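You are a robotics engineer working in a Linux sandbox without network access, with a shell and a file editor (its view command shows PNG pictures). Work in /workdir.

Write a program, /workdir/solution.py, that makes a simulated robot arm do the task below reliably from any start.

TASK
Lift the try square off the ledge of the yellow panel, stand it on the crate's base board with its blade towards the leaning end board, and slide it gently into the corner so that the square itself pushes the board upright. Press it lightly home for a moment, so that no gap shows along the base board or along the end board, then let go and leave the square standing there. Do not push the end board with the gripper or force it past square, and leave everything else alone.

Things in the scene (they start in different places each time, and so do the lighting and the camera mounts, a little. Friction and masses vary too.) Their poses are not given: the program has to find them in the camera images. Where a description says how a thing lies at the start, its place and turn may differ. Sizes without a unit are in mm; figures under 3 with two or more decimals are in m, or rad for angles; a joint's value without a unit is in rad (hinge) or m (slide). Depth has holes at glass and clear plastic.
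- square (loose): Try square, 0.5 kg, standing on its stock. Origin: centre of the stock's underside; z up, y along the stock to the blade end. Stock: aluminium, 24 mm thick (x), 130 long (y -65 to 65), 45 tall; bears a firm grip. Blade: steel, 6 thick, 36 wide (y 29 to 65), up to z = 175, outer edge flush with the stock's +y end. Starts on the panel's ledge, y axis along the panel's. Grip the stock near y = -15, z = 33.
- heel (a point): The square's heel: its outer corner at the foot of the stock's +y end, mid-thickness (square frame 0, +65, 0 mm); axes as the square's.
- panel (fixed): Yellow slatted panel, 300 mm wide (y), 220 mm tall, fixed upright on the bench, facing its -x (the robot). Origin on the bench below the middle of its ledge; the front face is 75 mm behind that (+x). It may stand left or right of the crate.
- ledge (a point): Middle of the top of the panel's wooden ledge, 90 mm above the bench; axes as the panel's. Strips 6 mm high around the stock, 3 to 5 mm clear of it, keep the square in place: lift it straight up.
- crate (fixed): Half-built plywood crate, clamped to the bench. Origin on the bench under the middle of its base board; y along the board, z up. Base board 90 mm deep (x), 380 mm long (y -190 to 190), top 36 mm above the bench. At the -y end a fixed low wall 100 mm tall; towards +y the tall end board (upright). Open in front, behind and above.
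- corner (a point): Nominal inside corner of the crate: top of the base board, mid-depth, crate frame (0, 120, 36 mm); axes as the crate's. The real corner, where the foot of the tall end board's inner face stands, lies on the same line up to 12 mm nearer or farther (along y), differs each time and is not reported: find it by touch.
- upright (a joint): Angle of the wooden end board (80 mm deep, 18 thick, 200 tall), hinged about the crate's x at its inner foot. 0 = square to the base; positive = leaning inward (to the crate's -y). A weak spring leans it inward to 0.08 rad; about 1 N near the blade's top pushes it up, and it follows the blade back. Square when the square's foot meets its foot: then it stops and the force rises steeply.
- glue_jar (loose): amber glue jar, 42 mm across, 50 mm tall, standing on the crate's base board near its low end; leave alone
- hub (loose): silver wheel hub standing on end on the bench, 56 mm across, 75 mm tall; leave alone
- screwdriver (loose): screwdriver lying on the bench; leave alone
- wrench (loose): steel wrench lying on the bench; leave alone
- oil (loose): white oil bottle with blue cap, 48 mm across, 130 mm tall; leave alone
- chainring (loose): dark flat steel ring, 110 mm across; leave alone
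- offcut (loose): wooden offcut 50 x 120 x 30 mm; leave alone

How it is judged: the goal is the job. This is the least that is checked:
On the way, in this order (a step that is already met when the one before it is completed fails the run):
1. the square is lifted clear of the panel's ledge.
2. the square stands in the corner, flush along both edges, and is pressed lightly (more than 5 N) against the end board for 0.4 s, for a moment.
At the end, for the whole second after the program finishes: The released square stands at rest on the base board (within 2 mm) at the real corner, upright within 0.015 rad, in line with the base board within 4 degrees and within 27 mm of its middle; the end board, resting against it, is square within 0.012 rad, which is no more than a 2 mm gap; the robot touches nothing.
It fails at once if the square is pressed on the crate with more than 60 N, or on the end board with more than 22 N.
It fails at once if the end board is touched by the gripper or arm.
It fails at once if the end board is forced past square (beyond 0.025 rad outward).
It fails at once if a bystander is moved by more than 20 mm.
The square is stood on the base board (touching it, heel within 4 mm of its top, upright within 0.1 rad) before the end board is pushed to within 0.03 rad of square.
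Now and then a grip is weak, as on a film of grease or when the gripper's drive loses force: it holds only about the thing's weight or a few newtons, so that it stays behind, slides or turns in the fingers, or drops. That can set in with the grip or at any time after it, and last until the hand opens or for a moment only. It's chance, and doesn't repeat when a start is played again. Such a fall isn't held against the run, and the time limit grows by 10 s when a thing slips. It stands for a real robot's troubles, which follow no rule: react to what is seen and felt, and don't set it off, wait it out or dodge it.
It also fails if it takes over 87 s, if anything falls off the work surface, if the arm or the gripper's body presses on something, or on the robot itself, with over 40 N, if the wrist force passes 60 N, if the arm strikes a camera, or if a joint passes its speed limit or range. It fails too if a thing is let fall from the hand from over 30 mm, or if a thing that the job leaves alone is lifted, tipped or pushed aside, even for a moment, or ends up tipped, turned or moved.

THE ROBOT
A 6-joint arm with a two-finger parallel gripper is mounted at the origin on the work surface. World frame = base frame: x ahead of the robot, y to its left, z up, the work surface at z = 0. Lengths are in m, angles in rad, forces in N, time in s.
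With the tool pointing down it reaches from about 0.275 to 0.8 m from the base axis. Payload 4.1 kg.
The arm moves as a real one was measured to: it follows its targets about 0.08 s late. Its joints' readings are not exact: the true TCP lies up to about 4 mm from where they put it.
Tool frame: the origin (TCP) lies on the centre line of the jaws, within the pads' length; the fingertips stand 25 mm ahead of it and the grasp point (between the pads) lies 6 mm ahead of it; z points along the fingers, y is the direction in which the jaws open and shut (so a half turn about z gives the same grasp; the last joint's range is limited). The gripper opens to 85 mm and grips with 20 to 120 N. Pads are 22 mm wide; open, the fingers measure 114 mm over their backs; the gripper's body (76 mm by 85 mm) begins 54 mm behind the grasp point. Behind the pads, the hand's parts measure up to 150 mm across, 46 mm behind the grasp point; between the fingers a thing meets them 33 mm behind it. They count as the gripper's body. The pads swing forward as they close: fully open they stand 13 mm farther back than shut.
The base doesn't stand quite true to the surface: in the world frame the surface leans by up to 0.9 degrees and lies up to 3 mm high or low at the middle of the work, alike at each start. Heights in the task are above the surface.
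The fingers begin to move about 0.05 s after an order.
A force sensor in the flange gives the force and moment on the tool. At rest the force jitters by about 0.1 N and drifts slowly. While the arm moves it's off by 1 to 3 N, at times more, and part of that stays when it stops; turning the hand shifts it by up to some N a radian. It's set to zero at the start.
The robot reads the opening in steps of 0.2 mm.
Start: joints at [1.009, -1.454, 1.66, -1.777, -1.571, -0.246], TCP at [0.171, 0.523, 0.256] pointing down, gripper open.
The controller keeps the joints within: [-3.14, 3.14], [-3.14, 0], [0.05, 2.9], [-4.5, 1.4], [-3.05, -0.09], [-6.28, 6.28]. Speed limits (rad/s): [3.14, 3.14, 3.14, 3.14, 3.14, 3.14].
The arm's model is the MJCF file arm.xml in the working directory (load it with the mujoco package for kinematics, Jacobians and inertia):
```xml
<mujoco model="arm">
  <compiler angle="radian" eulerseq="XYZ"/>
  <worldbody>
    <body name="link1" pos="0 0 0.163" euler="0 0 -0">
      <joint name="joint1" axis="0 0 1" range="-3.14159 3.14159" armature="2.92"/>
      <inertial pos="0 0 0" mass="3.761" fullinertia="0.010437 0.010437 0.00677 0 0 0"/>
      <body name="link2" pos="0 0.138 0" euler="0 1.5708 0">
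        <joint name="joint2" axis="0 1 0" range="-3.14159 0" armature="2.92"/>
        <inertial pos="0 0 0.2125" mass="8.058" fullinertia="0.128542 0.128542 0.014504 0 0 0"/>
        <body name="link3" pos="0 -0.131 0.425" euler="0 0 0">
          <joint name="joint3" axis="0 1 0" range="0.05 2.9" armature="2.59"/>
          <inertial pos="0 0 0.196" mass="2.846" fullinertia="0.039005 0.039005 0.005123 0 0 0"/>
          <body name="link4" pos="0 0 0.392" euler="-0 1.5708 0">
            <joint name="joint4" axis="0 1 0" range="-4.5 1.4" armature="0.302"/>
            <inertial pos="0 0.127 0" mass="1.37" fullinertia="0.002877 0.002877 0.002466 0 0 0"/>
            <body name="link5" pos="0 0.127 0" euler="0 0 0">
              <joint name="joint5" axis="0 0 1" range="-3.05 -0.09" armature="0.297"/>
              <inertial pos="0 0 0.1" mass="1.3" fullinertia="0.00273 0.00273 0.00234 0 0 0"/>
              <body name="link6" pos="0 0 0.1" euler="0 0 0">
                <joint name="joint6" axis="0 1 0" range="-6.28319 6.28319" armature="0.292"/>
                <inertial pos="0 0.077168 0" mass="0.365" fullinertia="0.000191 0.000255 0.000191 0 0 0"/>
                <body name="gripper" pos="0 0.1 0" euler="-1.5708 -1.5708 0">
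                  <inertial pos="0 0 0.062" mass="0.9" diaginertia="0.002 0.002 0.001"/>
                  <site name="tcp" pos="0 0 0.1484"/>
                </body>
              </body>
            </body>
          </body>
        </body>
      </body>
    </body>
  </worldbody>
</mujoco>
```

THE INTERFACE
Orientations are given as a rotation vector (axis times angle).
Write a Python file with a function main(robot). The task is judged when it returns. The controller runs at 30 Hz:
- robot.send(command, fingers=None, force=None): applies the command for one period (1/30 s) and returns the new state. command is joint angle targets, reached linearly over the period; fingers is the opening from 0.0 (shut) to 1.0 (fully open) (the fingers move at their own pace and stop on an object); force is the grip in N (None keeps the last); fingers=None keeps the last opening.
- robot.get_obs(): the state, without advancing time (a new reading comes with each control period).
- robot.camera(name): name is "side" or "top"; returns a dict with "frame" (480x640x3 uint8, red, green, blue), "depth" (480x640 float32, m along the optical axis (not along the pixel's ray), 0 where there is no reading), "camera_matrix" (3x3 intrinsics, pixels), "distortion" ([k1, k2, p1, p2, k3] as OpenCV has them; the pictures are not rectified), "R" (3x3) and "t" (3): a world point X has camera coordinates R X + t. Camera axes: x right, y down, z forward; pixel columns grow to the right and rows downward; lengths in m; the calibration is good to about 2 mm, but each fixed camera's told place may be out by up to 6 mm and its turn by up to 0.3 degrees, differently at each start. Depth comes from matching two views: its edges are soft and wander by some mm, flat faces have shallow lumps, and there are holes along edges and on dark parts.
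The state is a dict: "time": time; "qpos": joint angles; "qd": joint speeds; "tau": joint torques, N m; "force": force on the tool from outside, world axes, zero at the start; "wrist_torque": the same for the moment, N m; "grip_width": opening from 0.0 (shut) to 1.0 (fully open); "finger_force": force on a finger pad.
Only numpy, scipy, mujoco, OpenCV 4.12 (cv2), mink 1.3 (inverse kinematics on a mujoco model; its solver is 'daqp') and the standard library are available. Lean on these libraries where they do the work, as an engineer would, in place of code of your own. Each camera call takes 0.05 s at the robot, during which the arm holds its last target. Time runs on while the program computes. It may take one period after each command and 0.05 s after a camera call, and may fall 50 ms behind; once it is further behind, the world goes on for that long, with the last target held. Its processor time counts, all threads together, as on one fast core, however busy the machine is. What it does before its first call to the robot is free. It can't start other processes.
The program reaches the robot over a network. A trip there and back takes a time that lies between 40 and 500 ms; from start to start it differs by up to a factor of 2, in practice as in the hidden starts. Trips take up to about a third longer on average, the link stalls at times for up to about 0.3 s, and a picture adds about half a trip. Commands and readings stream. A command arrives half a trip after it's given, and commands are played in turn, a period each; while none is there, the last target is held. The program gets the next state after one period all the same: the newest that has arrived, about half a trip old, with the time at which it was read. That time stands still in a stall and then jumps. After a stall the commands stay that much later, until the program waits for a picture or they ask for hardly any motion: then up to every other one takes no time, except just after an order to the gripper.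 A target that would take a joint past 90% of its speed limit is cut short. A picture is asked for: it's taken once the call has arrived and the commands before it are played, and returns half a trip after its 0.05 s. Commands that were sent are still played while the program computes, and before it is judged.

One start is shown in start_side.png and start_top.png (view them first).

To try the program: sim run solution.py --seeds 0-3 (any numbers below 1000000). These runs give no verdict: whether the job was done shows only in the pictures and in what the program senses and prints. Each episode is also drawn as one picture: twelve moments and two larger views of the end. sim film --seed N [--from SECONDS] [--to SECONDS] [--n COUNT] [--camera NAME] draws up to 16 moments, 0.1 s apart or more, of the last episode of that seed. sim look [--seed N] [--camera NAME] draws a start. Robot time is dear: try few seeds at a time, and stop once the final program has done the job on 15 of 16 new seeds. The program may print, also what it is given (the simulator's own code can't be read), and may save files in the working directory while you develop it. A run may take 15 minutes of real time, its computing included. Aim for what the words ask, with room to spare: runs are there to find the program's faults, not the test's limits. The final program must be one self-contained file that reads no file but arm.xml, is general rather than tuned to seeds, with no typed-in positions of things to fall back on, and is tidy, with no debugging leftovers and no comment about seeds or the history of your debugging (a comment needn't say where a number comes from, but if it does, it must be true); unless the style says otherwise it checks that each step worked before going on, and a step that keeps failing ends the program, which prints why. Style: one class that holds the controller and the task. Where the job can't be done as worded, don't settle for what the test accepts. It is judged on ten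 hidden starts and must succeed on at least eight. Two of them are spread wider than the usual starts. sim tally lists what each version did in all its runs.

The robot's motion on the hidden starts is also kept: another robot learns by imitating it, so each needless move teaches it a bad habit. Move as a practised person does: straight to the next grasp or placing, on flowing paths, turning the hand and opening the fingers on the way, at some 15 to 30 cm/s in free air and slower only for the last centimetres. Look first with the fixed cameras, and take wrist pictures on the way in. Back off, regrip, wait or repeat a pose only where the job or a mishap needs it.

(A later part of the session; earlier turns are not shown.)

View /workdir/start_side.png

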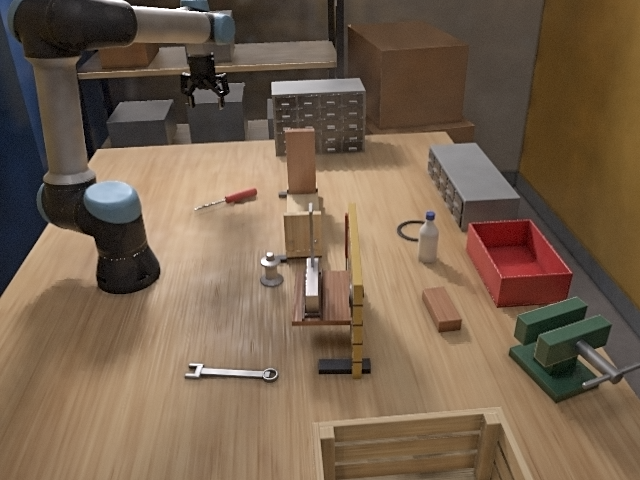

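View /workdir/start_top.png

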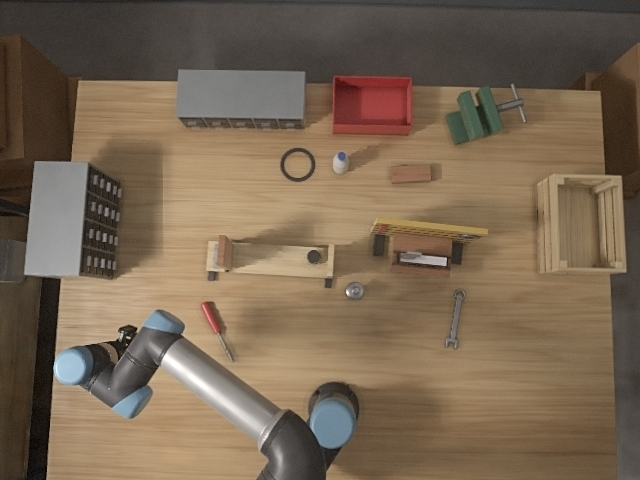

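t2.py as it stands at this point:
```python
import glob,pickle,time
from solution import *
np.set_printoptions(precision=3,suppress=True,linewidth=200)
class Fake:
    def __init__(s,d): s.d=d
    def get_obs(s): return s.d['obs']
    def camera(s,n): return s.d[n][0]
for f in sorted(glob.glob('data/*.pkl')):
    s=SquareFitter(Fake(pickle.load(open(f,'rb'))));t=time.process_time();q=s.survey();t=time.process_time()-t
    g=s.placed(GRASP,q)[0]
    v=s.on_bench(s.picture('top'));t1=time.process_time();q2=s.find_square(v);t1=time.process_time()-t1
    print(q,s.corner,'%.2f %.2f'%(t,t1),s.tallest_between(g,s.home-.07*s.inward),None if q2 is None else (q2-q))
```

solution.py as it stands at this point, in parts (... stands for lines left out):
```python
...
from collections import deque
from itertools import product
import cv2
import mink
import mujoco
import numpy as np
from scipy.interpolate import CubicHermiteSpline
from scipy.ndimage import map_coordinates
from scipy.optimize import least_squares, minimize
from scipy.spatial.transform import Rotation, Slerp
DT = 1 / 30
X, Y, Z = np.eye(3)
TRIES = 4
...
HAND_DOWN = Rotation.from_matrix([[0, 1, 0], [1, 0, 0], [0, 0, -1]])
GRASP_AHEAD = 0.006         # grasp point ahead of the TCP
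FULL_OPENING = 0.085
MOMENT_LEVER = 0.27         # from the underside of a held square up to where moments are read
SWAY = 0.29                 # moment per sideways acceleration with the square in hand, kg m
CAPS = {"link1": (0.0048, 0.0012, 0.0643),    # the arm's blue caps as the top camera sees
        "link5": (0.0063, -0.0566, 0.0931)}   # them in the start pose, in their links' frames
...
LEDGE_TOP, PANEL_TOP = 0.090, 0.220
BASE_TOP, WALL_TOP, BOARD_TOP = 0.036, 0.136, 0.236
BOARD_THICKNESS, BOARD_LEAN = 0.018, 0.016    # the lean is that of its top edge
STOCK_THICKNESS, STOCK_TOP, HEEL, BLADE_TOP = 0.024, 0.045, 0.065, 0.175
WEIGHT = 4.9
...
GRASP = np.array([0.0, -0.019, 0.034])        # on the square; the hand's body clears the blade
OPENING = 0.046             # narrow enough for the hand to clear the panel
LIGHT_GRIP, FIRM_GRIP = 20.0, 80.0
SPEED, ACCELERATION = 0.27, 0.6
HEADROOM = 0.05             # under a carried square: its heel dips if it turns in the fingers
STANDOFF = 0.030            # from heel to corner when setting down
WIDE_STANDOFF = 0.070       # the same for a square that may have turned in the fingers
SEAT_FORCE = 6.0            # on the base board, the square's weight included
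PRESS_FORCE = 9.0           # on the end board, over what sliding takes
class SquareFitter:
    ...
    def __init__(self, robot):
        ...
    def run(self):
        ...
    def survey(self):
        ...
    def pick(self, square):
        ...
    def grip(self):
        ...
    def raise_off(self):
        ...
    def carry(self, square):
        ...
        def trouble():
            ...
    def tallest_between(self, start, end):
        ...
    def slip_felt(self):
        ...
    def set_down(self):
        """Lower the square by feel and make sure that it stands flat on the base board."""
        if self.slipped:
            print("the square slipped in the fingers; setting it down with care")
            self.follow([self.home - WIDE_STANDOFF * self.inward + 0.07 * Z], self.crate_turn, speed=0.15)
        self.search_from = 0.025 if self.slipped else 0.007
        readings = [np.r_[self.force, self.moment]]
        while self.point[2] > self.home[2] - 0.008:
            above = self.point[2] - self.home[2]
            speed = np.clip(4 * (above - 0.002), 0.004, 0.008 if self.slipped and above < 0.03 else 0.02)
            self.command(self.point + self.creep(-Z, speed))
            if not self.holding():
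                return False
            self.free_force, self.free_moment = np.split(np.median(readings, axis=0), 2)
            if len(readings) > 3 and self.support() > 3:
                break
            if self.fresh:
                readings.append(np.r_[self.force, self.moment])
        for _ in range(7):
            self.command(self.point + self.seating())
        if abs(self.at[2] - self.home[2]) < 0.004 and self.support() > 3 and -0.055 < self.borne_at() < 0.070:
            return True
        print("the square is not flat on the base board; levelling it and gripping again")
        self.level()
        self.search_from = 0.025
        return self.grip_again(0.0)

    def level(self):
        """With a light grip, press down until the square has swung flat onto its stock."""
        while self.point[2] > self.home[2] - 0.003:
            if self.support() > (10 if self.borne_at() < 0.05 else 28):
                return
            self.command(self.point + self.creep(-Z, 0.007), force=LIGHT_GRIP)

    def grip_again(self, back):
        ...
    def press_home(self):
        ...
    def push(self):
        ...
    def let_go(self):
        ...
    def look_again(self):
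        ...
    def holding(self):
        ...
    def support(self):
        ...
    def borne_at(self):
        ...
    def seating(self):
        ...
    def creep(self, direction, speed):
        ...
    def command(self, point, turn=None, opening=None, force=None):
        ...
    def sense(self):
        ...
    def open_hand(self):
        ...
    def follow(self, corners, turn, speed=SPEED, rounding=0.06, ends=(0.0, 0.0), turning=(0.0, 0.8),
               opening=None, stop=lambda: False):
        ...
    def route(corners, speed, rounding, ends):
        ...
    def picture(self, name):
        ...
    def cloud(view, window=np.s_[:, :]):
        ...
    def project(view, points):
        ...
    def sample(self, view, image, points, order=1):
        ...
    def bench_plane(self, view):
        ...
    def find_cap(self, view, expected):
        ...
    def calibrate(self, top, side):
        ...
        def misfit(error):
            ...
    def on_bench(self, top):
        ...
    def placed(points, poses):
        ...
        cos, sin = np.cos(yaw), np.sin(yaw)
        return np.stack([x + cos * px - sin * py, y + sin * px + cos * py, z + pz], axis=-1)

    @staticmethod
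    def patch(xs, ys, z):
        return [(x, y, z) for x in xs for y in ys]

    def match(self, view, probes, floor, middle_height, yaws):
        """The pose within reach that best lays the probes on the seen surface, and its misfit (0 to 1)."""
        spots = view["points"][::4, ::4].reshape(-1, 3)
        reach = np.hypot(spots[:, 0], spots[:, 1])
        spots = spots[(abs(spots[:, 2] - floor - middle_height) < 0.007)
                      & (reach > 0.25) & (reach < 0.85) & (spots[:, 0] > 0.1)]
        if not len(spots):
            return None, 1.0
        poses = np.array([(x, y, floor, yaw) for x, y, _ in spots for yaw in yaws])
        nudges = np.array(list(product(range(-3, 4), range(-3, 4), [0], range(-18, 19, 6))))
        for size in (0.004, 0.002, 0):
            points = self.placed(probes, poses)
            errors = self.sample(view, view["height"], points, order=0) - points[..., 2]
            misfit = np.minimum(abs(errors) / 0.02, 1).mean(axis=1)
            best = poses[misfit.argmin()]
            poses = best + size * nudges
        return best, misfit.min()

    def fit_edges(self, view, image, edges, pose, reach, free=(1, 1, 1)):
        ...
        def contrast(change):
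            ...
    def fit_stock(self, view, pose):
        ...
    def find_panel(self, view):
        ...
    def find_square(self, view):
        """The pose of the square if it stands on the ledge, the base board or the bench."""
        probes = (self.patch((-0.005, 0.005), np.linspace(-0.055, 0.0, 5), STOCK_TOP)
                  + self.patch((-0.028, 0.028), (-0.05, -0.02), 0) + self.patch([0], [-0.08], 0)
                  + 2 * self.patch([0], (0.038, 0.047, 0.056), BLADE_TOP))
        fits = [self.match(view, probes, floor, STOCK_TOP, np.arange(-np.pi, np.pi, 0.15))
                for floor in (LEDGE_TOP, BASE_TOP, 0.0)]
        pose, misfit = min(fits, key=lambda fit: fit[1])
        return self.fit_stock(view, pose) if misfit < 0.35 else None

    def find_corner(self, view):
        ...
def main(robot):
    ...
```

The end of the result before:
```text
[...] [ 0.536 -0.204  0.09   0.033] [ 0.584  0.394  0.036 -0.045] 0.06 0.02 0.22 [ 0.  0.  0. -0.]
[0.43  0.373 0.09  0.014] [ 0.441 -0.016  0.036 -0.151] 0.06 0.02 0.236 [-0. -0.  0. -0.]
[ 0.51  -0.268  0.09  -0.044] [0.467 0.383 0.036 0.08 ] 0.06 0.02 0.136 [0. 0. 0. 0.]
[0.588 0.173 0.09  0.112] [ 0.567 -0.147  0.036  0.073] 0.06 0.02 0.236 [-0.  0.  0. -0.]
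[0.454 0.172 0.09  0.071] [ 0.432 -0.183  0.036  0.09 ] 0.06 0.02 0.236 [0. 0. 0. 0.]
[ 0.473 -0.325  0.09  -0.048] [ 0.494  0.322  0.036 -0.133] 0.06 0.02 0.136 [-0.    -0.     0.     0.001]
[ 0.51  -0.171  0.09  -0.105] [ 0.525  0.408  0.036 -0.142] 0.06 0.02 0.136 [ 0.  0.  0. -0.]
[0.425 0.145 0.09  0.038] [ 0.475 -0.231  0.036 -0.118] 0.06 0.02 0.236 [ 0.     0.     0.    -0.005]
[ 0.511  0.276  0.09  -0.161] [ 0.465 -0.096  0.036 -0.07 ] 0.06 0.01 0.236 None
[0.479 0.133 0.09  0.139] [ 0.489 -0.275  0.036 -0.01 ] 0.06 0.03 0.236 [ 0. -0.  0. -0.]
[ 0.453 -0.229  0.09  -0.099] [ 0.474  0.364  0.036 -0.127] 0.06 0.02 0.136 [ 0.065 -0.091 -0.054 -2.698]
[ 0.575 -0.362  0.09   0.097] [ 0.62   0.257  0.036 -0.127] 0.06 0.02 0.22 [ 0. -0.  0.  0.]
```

```bash
cd /workdir; cat > go.sh <<'E'
cat solution.py wrap.py $2 > dev.py; sim run dev.py --seeds $1 | grep -v -e drawn -e printed: | sed 's/(forces smoothed.*limit)//'
E
sh go.sh 0-3
```

```text
seed 0: ran (16.18 s, 0.05 s of it while the program computed)
  peaks : {'wrist_N': 12.18, 'joint_speed': 0.41}
      grip 4.3-4.8 True F [-1.4  0.1  3.1]
      raise_off 4.8-5.1 True h 6.1 M [-0.17 -0.01  0.01]
      carry 5.1-7.9 True 
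      set_down 7.9-9.8 True dz -0.4 N 9.8 peak 10.1 cop 7
      push 9.8-13.7 True dy -2.6 drag 2.5 load 10.7 peak 11.1 N 6.8 cop 63
      let_go 13.7-14.8 None 
    DONE
    log -1351
seed 1: ran (16.05 s, 0.05 s of it while the program computed)
  peaks : {'wrist_N': 11.09, 'joint_speed': 0.29}
      grip 2.5-3.0 True F [-0.2 -0.3  3.3]
      raise_off 3.0-3.4 True h 6.3 M [-0.16 -0.01  0.  ]
      carry 3.4-7.2 True 
      set_down 7.2-8.6 True dz 1.0 N 8.9 peak 10.4 cop -12
      push 8.6-13.6 True dy 0.6 drag 2.6 load 11.1 peak 11.1 N 5.4 cop 71
      let_go 13.6-14.7 None 
    DONE
    log 3548
seed 2: ran (16.39 s)
  peaks : {'wrist_N': 11.05, 'joint_speed': 0.31}
      grip 4.3-4.7 True F [ 0.9 -0.1  0.2]
      raise_off 4.7-5.2 True h 6.0 M [-0.15 -0.02 -0.02]
      carry 5.2-8.1 True 
      set_down 8.1-10.0 True dz 0.1 N 13.8 peak 14.8 cop -11
      push 10.0-13.9 True dy -2.8 drag 2.7 load 11.2 peak 11.2 N 6.7 cop 70
      let_go 13.9-15.0 None 
    DONE
    log -1335
seed 3: ran (16.82 s)
  peaks : {'wrist_N': 10.75, 'joint_speed': 0.3}
      grip 3.2-3.6 True F [0.5 0.1 2.7]
      raise_off 3.6-4.0 True h 7.1 M [-0.17 -0.02  0.01]
      carry 4.0-7.6 True 
      set_down 7.6-9.4 True dz -0.0 N 9.6 peak 10.1 cop -11
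      push 9.4-14.1 True dy -0.2 drag 2.4 load 10.8 peak 10.9 N 5.1 cop 74
      let_go 14.1-15.3 None 
    DONE
    log 1514
4 run
```

```bash
cd /workdir; python pl.py logs/r-1351.pkl a.png 4; ls -t pics | head -4; cp pics/$(ls -t pics | grep '_3.png' | head -1) b.png
```

View /workdir/a.png

View /workdir/b.png

```text
film_51_3.png
film_51_2.png
film_51_1.png
film_51_0.png
```

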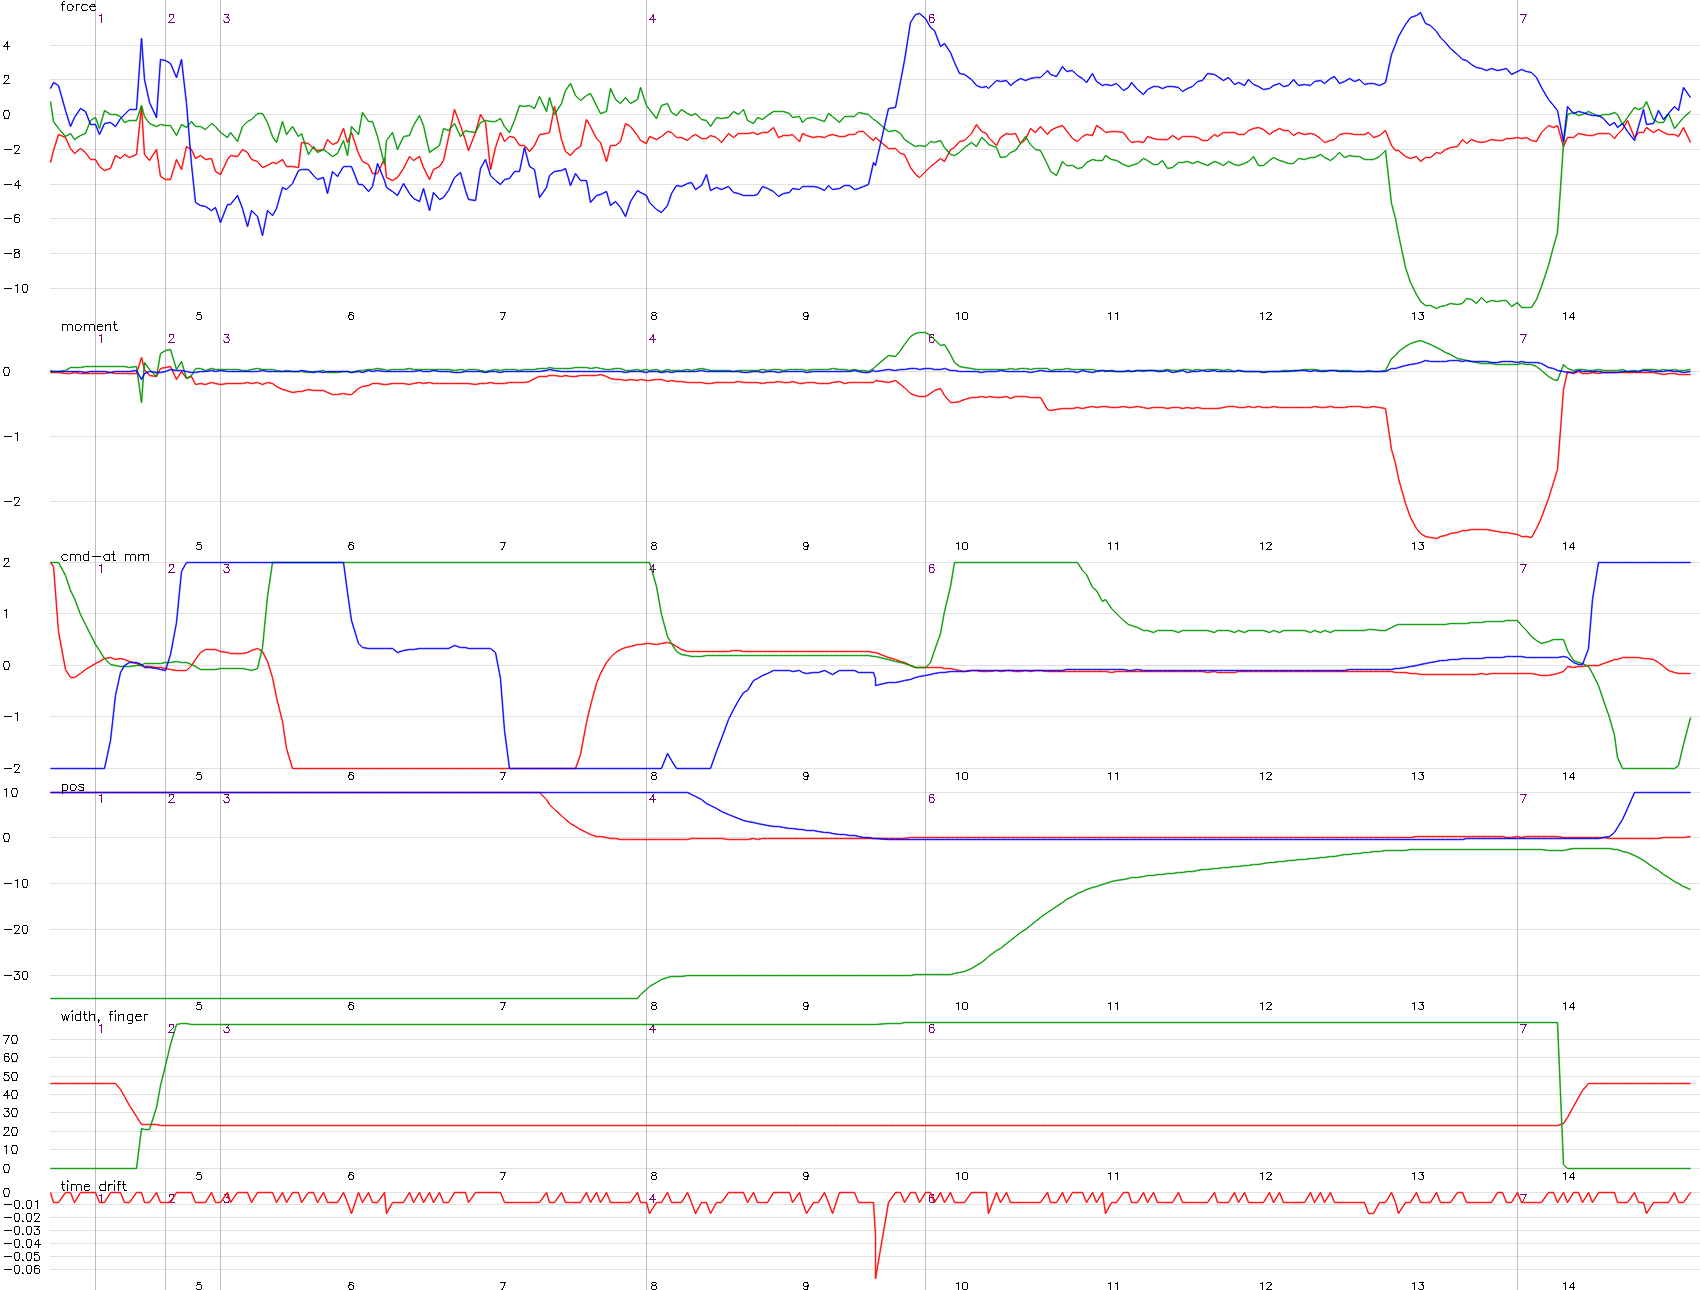

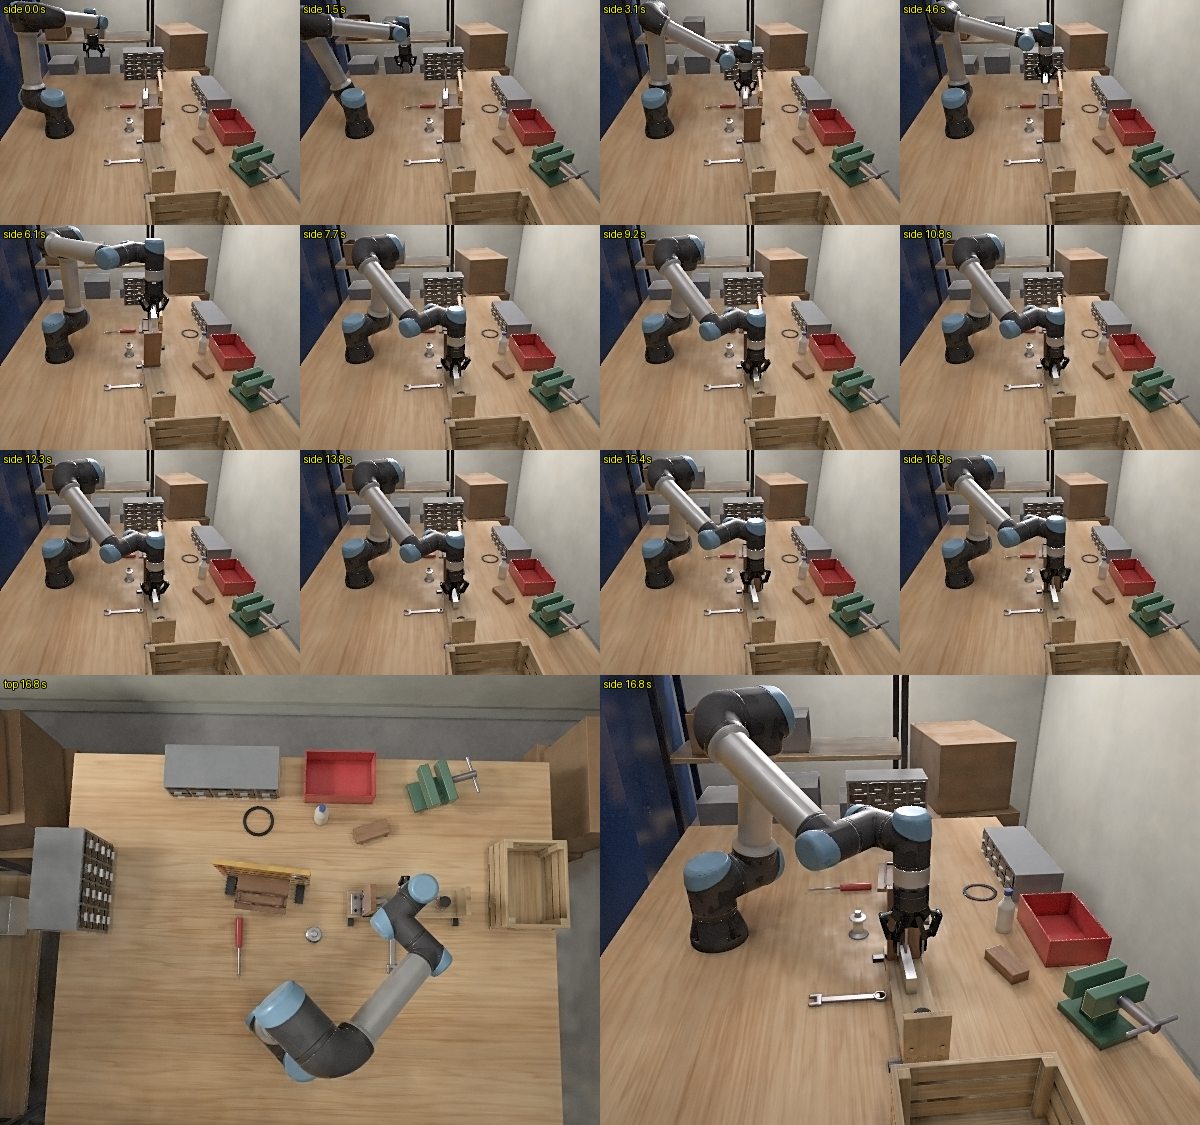

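```bash
cd /workdir; cat > f_pivot.py <<'E'
_follow=L.follow
def follow(s,c,turn,**k):
    if k.get('opening'):
        s.th={0:.5,1:.12,2:.03}[0 if s.panel[1]>.3 else 1 if s.panel[1]<0 else 2];turn=turn*Rotation.from_rotvec(s.th*X)
    return _follow(s,c,turn,**k)
L.follow=follow
L.slip_felt=lambda s:s.th>.1
E
sh go.sh 0,1,3 f_pivot.py
python - <<'E'
s=open('solution.py').read()
s=s.replace("def match(self, view, probes, floor, middle_height, yaws):","def match(self, view, probes, floor, middle_height, yaws, stride=4):").replace('view["points"][::4, ::4]','view["points"][::stride, ::stride]')
a=s.index("        probes = (self.patch((-0.005, 0.005), np.linspace(-0.055, 0.0, 5)");b=s.index("        pose, misfit = min(fits")
s=s[:a]+'''        probes = (self.patch((-0.005, 0.005), np.linspace(-0.056, 0.0, 5), STOCK_TOP)
                  + self.patch((-0.03, 0.03), (-0.06, -0.04, -0.02, 0.0), 0) + 2 * self.patch([0], [-0.08], 0)
                  + 2 * self.patch([0], (0.038, 0.047, 0.056), BLADE_TOP - 0.005))
        fits = [self.match(view, probes, floor, STOCK_TOP, np.arange(-np.pi, np.pi, 0.1), stride=2)
                for floor in (LEDGE_TOP, BASE_TOP, 0.0)]
        print([round(float(f[1]),2) for f in fits])
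'''+s[b:]
open('solution.py','w').write(s)
E
OMP_NUM_THREADS=1 python t2.py | cut -c1-20,58-; sed -i '/print(\[round/d' solution.py
```

```text
seed 0: ran (28.69 s)
  peaks : {'wrist_N': 18.13, 'joint_speed': 0.44}
      grip 4.3-4.8 True F [-1.2 -0.2  3.2]
      raise_off 4.8-5.3 True h 14.2 M [-0.26 -0.   -0.02]
      carry 5.3-7.6 True 
    the square slipped in the fingers; setting it down with care
    the square is not flat on the base board; levelling it and gripping again
      level 13.1-14.2 None 
      grip 14.6-15.0 True F [-1.6 -0.8  4.2]
      set_down 7.6-15.0 True dz 0.2 N 9.1 peak 23.1 cop -3
      push 15.0-26.0 True dy -1.4 drag 1.9 load 10.5 peak 12.8 N 6.5 cop 60
      let_go 26.0-27.2 None 
    DONE
    log -1351
seed 1: ran (28.63 s)
  peaks : {'wrist_N': 18.32, 'joint_speed': 0.63}
      grip 2.5-2.9 True F [-0.5 -0.7  2.4]
      raise_off 2.9-3.5 False h 14.8 M [-0.6  -0.01 -0.  ]
    the square stayed behind; gripping again
      grip 4.2-4.7 True F [ 0.8 -0.1  0.6]
      raise_off 4.7-5.1 True h 7.2 M [-0.16  0.01  0.  ]
      carry 5.1-8.4 True 
    the square slipped in the fingers; setting it down with care
      set_down 8.4-15.1 True dz 1.1 N 9.8 peak 11.2 cop -8
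      push 15.1-26.1 True dy 0.2 drag 2.4 load 11.0 peak 11.0 N 5.6 cop 72
      let_go 26.1-27.2 None 
    DONE
    log 3548
seed 3: ran (17.02 s)
  peaks : {'wrist_N': 10.91, 'joint_speed': 0.3}
      grip 3.2-3.6 True F [0.5 0.1 2.8]
      raise_off 3.6-4.0 True h 7.1 M [-0.21 -0.02  0.01]
      carry 4.0-7.6 True 
      set_down 7.6-8.8 True dz 1.8 N 7.1 peak 7.1 cop 51
      push 8.8-14.3 True dy 0.3 drag 2.3 load 10.4 peak 10.7 N 5.7 cop 180
      let_go 14.3-15.5 None 
    DONE
    log 1514
3 run
[0.19, 0.47, 0.39]
[ 0.462 -0.135  0.096] 0.07 0.10 0.136 [-0. -0.  0. -0.]
[0.16, 0.41, 0.39]
[ 0.457  0.355  0.092] 0.06 0.10 0.236 [ 0.  0.  0. -0.]
[0.24, 0.42, 0.38]
[ 0.482  0.151  0.096] 0.06 0.10 0.236 [ 0.     0.     0.    -0.001]
[0.14, 0.47, 0.42]
[ 0.538 -0.134  0.095] 0.06 0.12 0.136 [-0.  0.  0.  0.]
[0.15, 0.45, 0.39]
[ 0.539  0.371  0.098] 0.05 0.09 0.236 [ 0.  0.  0. -0.]
[0.16, 0.47, 0.39]
[ 0.438 -0.152  0.099] 0.05 0.08 0.136 [-0. -0.  0.  0.]
[0.16, 0.41, 0.38]
[0.47  0.268 0.09  0.06 0.11 0.236 [-0. -0.  0.  0.]
[0.17, 0.46, 0.35]
[0.554 0.36  0.09  0.06 0.09 0.236 [ 0.    -0.     0.    -0.002]
[0.19, 0.48, 0.44]
[ 0.583 -0.331  0.097] 0.06 0.08 0.136 [ 0.  0.  0. -0.]
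[0.24, 0.5, 0.39]
[ 0.539  0.37   0.098] 0.05 0.09 0.236 [-0.  0.  0.  0.]
[0.19, 0.49, 0.38]
[ 0.613 -0.23   0.099] 0.05 0.09 0.136 [0. 0. 0. 0.]
[0.27, 0.52, 0.37]
[0.446 0.353 0.09  0.06 0.09 0.236 [-0.  0.  0.  0.]
[0.1, 0.51, 0.34]
[ 0.536 -0.204  0.095] 0.06 0.08 0.22 [-0.     0.     0.    -0.001]
[0.26, 0.47, 0.39]
[0.43  0.373 0.09  0.06 0.09 0.236 [-0.     0.     0.    -0.002]
[0.18, 0.49, 0.42]
[ 0.51  -0.268  0.09.06 0.09 0.136 [0. 0. 0. 0.]
[0.16, 0.47, 0.36]
[0.588 0.173 0.09  0.06 0.09 0.236 [-0.    -0.     0.     0.001]
[0.18, 0.42, 0.38]
[0.454 0.172 0.09  0.05 0.09 0.236 [ 0. -0.  0.  0.]
[0.21, 0.49, 0.38]
[ 0.473 -0.325  0.093] 0.06 0.09 0.136 [0. 0. 0. 0.]
[0.12, 0.47, 0.4]
[ 0.51  -0.171  0.092] 0.06 0.08 0.136 [ 0.  0.  0. -0.]
[0.27, 0.46, 0.36]
[0.425 0.145 0.09  0.05 0.08 0.236 [-0.     0.     0.     0.003]
[0.24, 0.46, 0.36]
[ 0.511  0.276  0.09 ] 0.06 0.10 0.236 [0. 0. 0. 0.]
[0.16, 0.41, 0.4]
[0.479 0.133 0.09  0.06 0.10 0.236 [ 0. -0.  0. -0.]
[0.27, 0.45, 0.39]
[ 0.453 -0.229  0.097] 0.05 0.08 0.136 [ 0.  0.  0. -0.]
[0.21, 0.46, 0.4]
[ 0.575 -0.362  0.097] 0.05 0.08 0.22 [ 0. -0.  0.  0.]
```

```bash
cd /workdir; python - <<'E'
s=open('solution.py').read()
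s=s.replace("-0.055 < self.borne_at() < 0.070","-0.05 < self.borne_at() < 0.03").replace("10 if self.borne_at() < 0.05 else 28","10 if self.borne_at() < 0.03 else 28")
s=s.replace("0.025 if self.slipped else 0.007","0.014 if self.slipped else 0.007").replace("if misfit < 0.35 else None","if misfit < 0.32 else None")
open('solution.py','w').write(s)
E
cat >> f_pivot.py <<'E'
def ro(s):
    s.follow([s.point+.012*Z],s.turn,speed=.05,ends=(0,.05));s.hanging_moment,s.hanging_grip=s.moment,s.obs['finger_force'];return True
L.raise_off=ro
E
sh go.sh 1,3 f_pivot.py;  python pl.py logs/r3548.pkl a.png 7 24; sim film --seed 1 --from 6 --to 22 --n 12 --camera top
```

View /workdir/a.png

```text
seed 1: ran (28.63 s)
  peaks : {'wrist_N': 21.95, 'joint_speed': 0.39}
    the grip is weak; gripping again
      grip 2.5-4.3 True F [0.6 0.8 1.4]
      carry 4.6-7.9 True 
    the square slipped in the fingers; setting it down with care
    the square is not flat on the base board; levelling it and gripping again
      level 10.5-10.6 None 
      grip 11.4-11.8 True F [-1.1  0.8  3.3]
      set_down 7.9-11.8 True dz 0.1 N 8.2 peak 26.8 cop 14
      push 11.8-23.8 False dy 7.3 drag 0.5 load 1.7 peak 1.8 N 5.7 cop 43
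    the press did not build up; gripping again
      grip 24.3-24.8 True F [-0.2 -0.2  2.6]
      push 24.8-26.1 True dy 0.8 drag 0.5 load 9.1 peak 9.1 N 5.7 cop 66
      let_go 26.1-27.2 None 
    DONE
    log 3548
seed 3: ran (22.33 s)
  peaks : {'wrist_N': 28.78, 'joint_speed': 0.3}
      grip 3.2-3.6 True F [0.5 0.1 2.8]
      carry 3.9-7.5 True 
    the square is not flat on the base board; levelling it and gripping again
      level 8.8-9.5 None 
      grip 9.9-10.4 True F [-0.1  0.3  3. ]
      set_down 7.5-10.4 True dz 0.2 N 7.9 peak 33.9 cop 18
      push 10.4-19.8 True dy 0.4 drag 2.5 load 10.9 peak 10.9 N 5.4 cop 105
      let_go 19.8-21.0 None 
    DONE
    log 1514
2 run
picture: /workdir/pics/part_1_1.png
```

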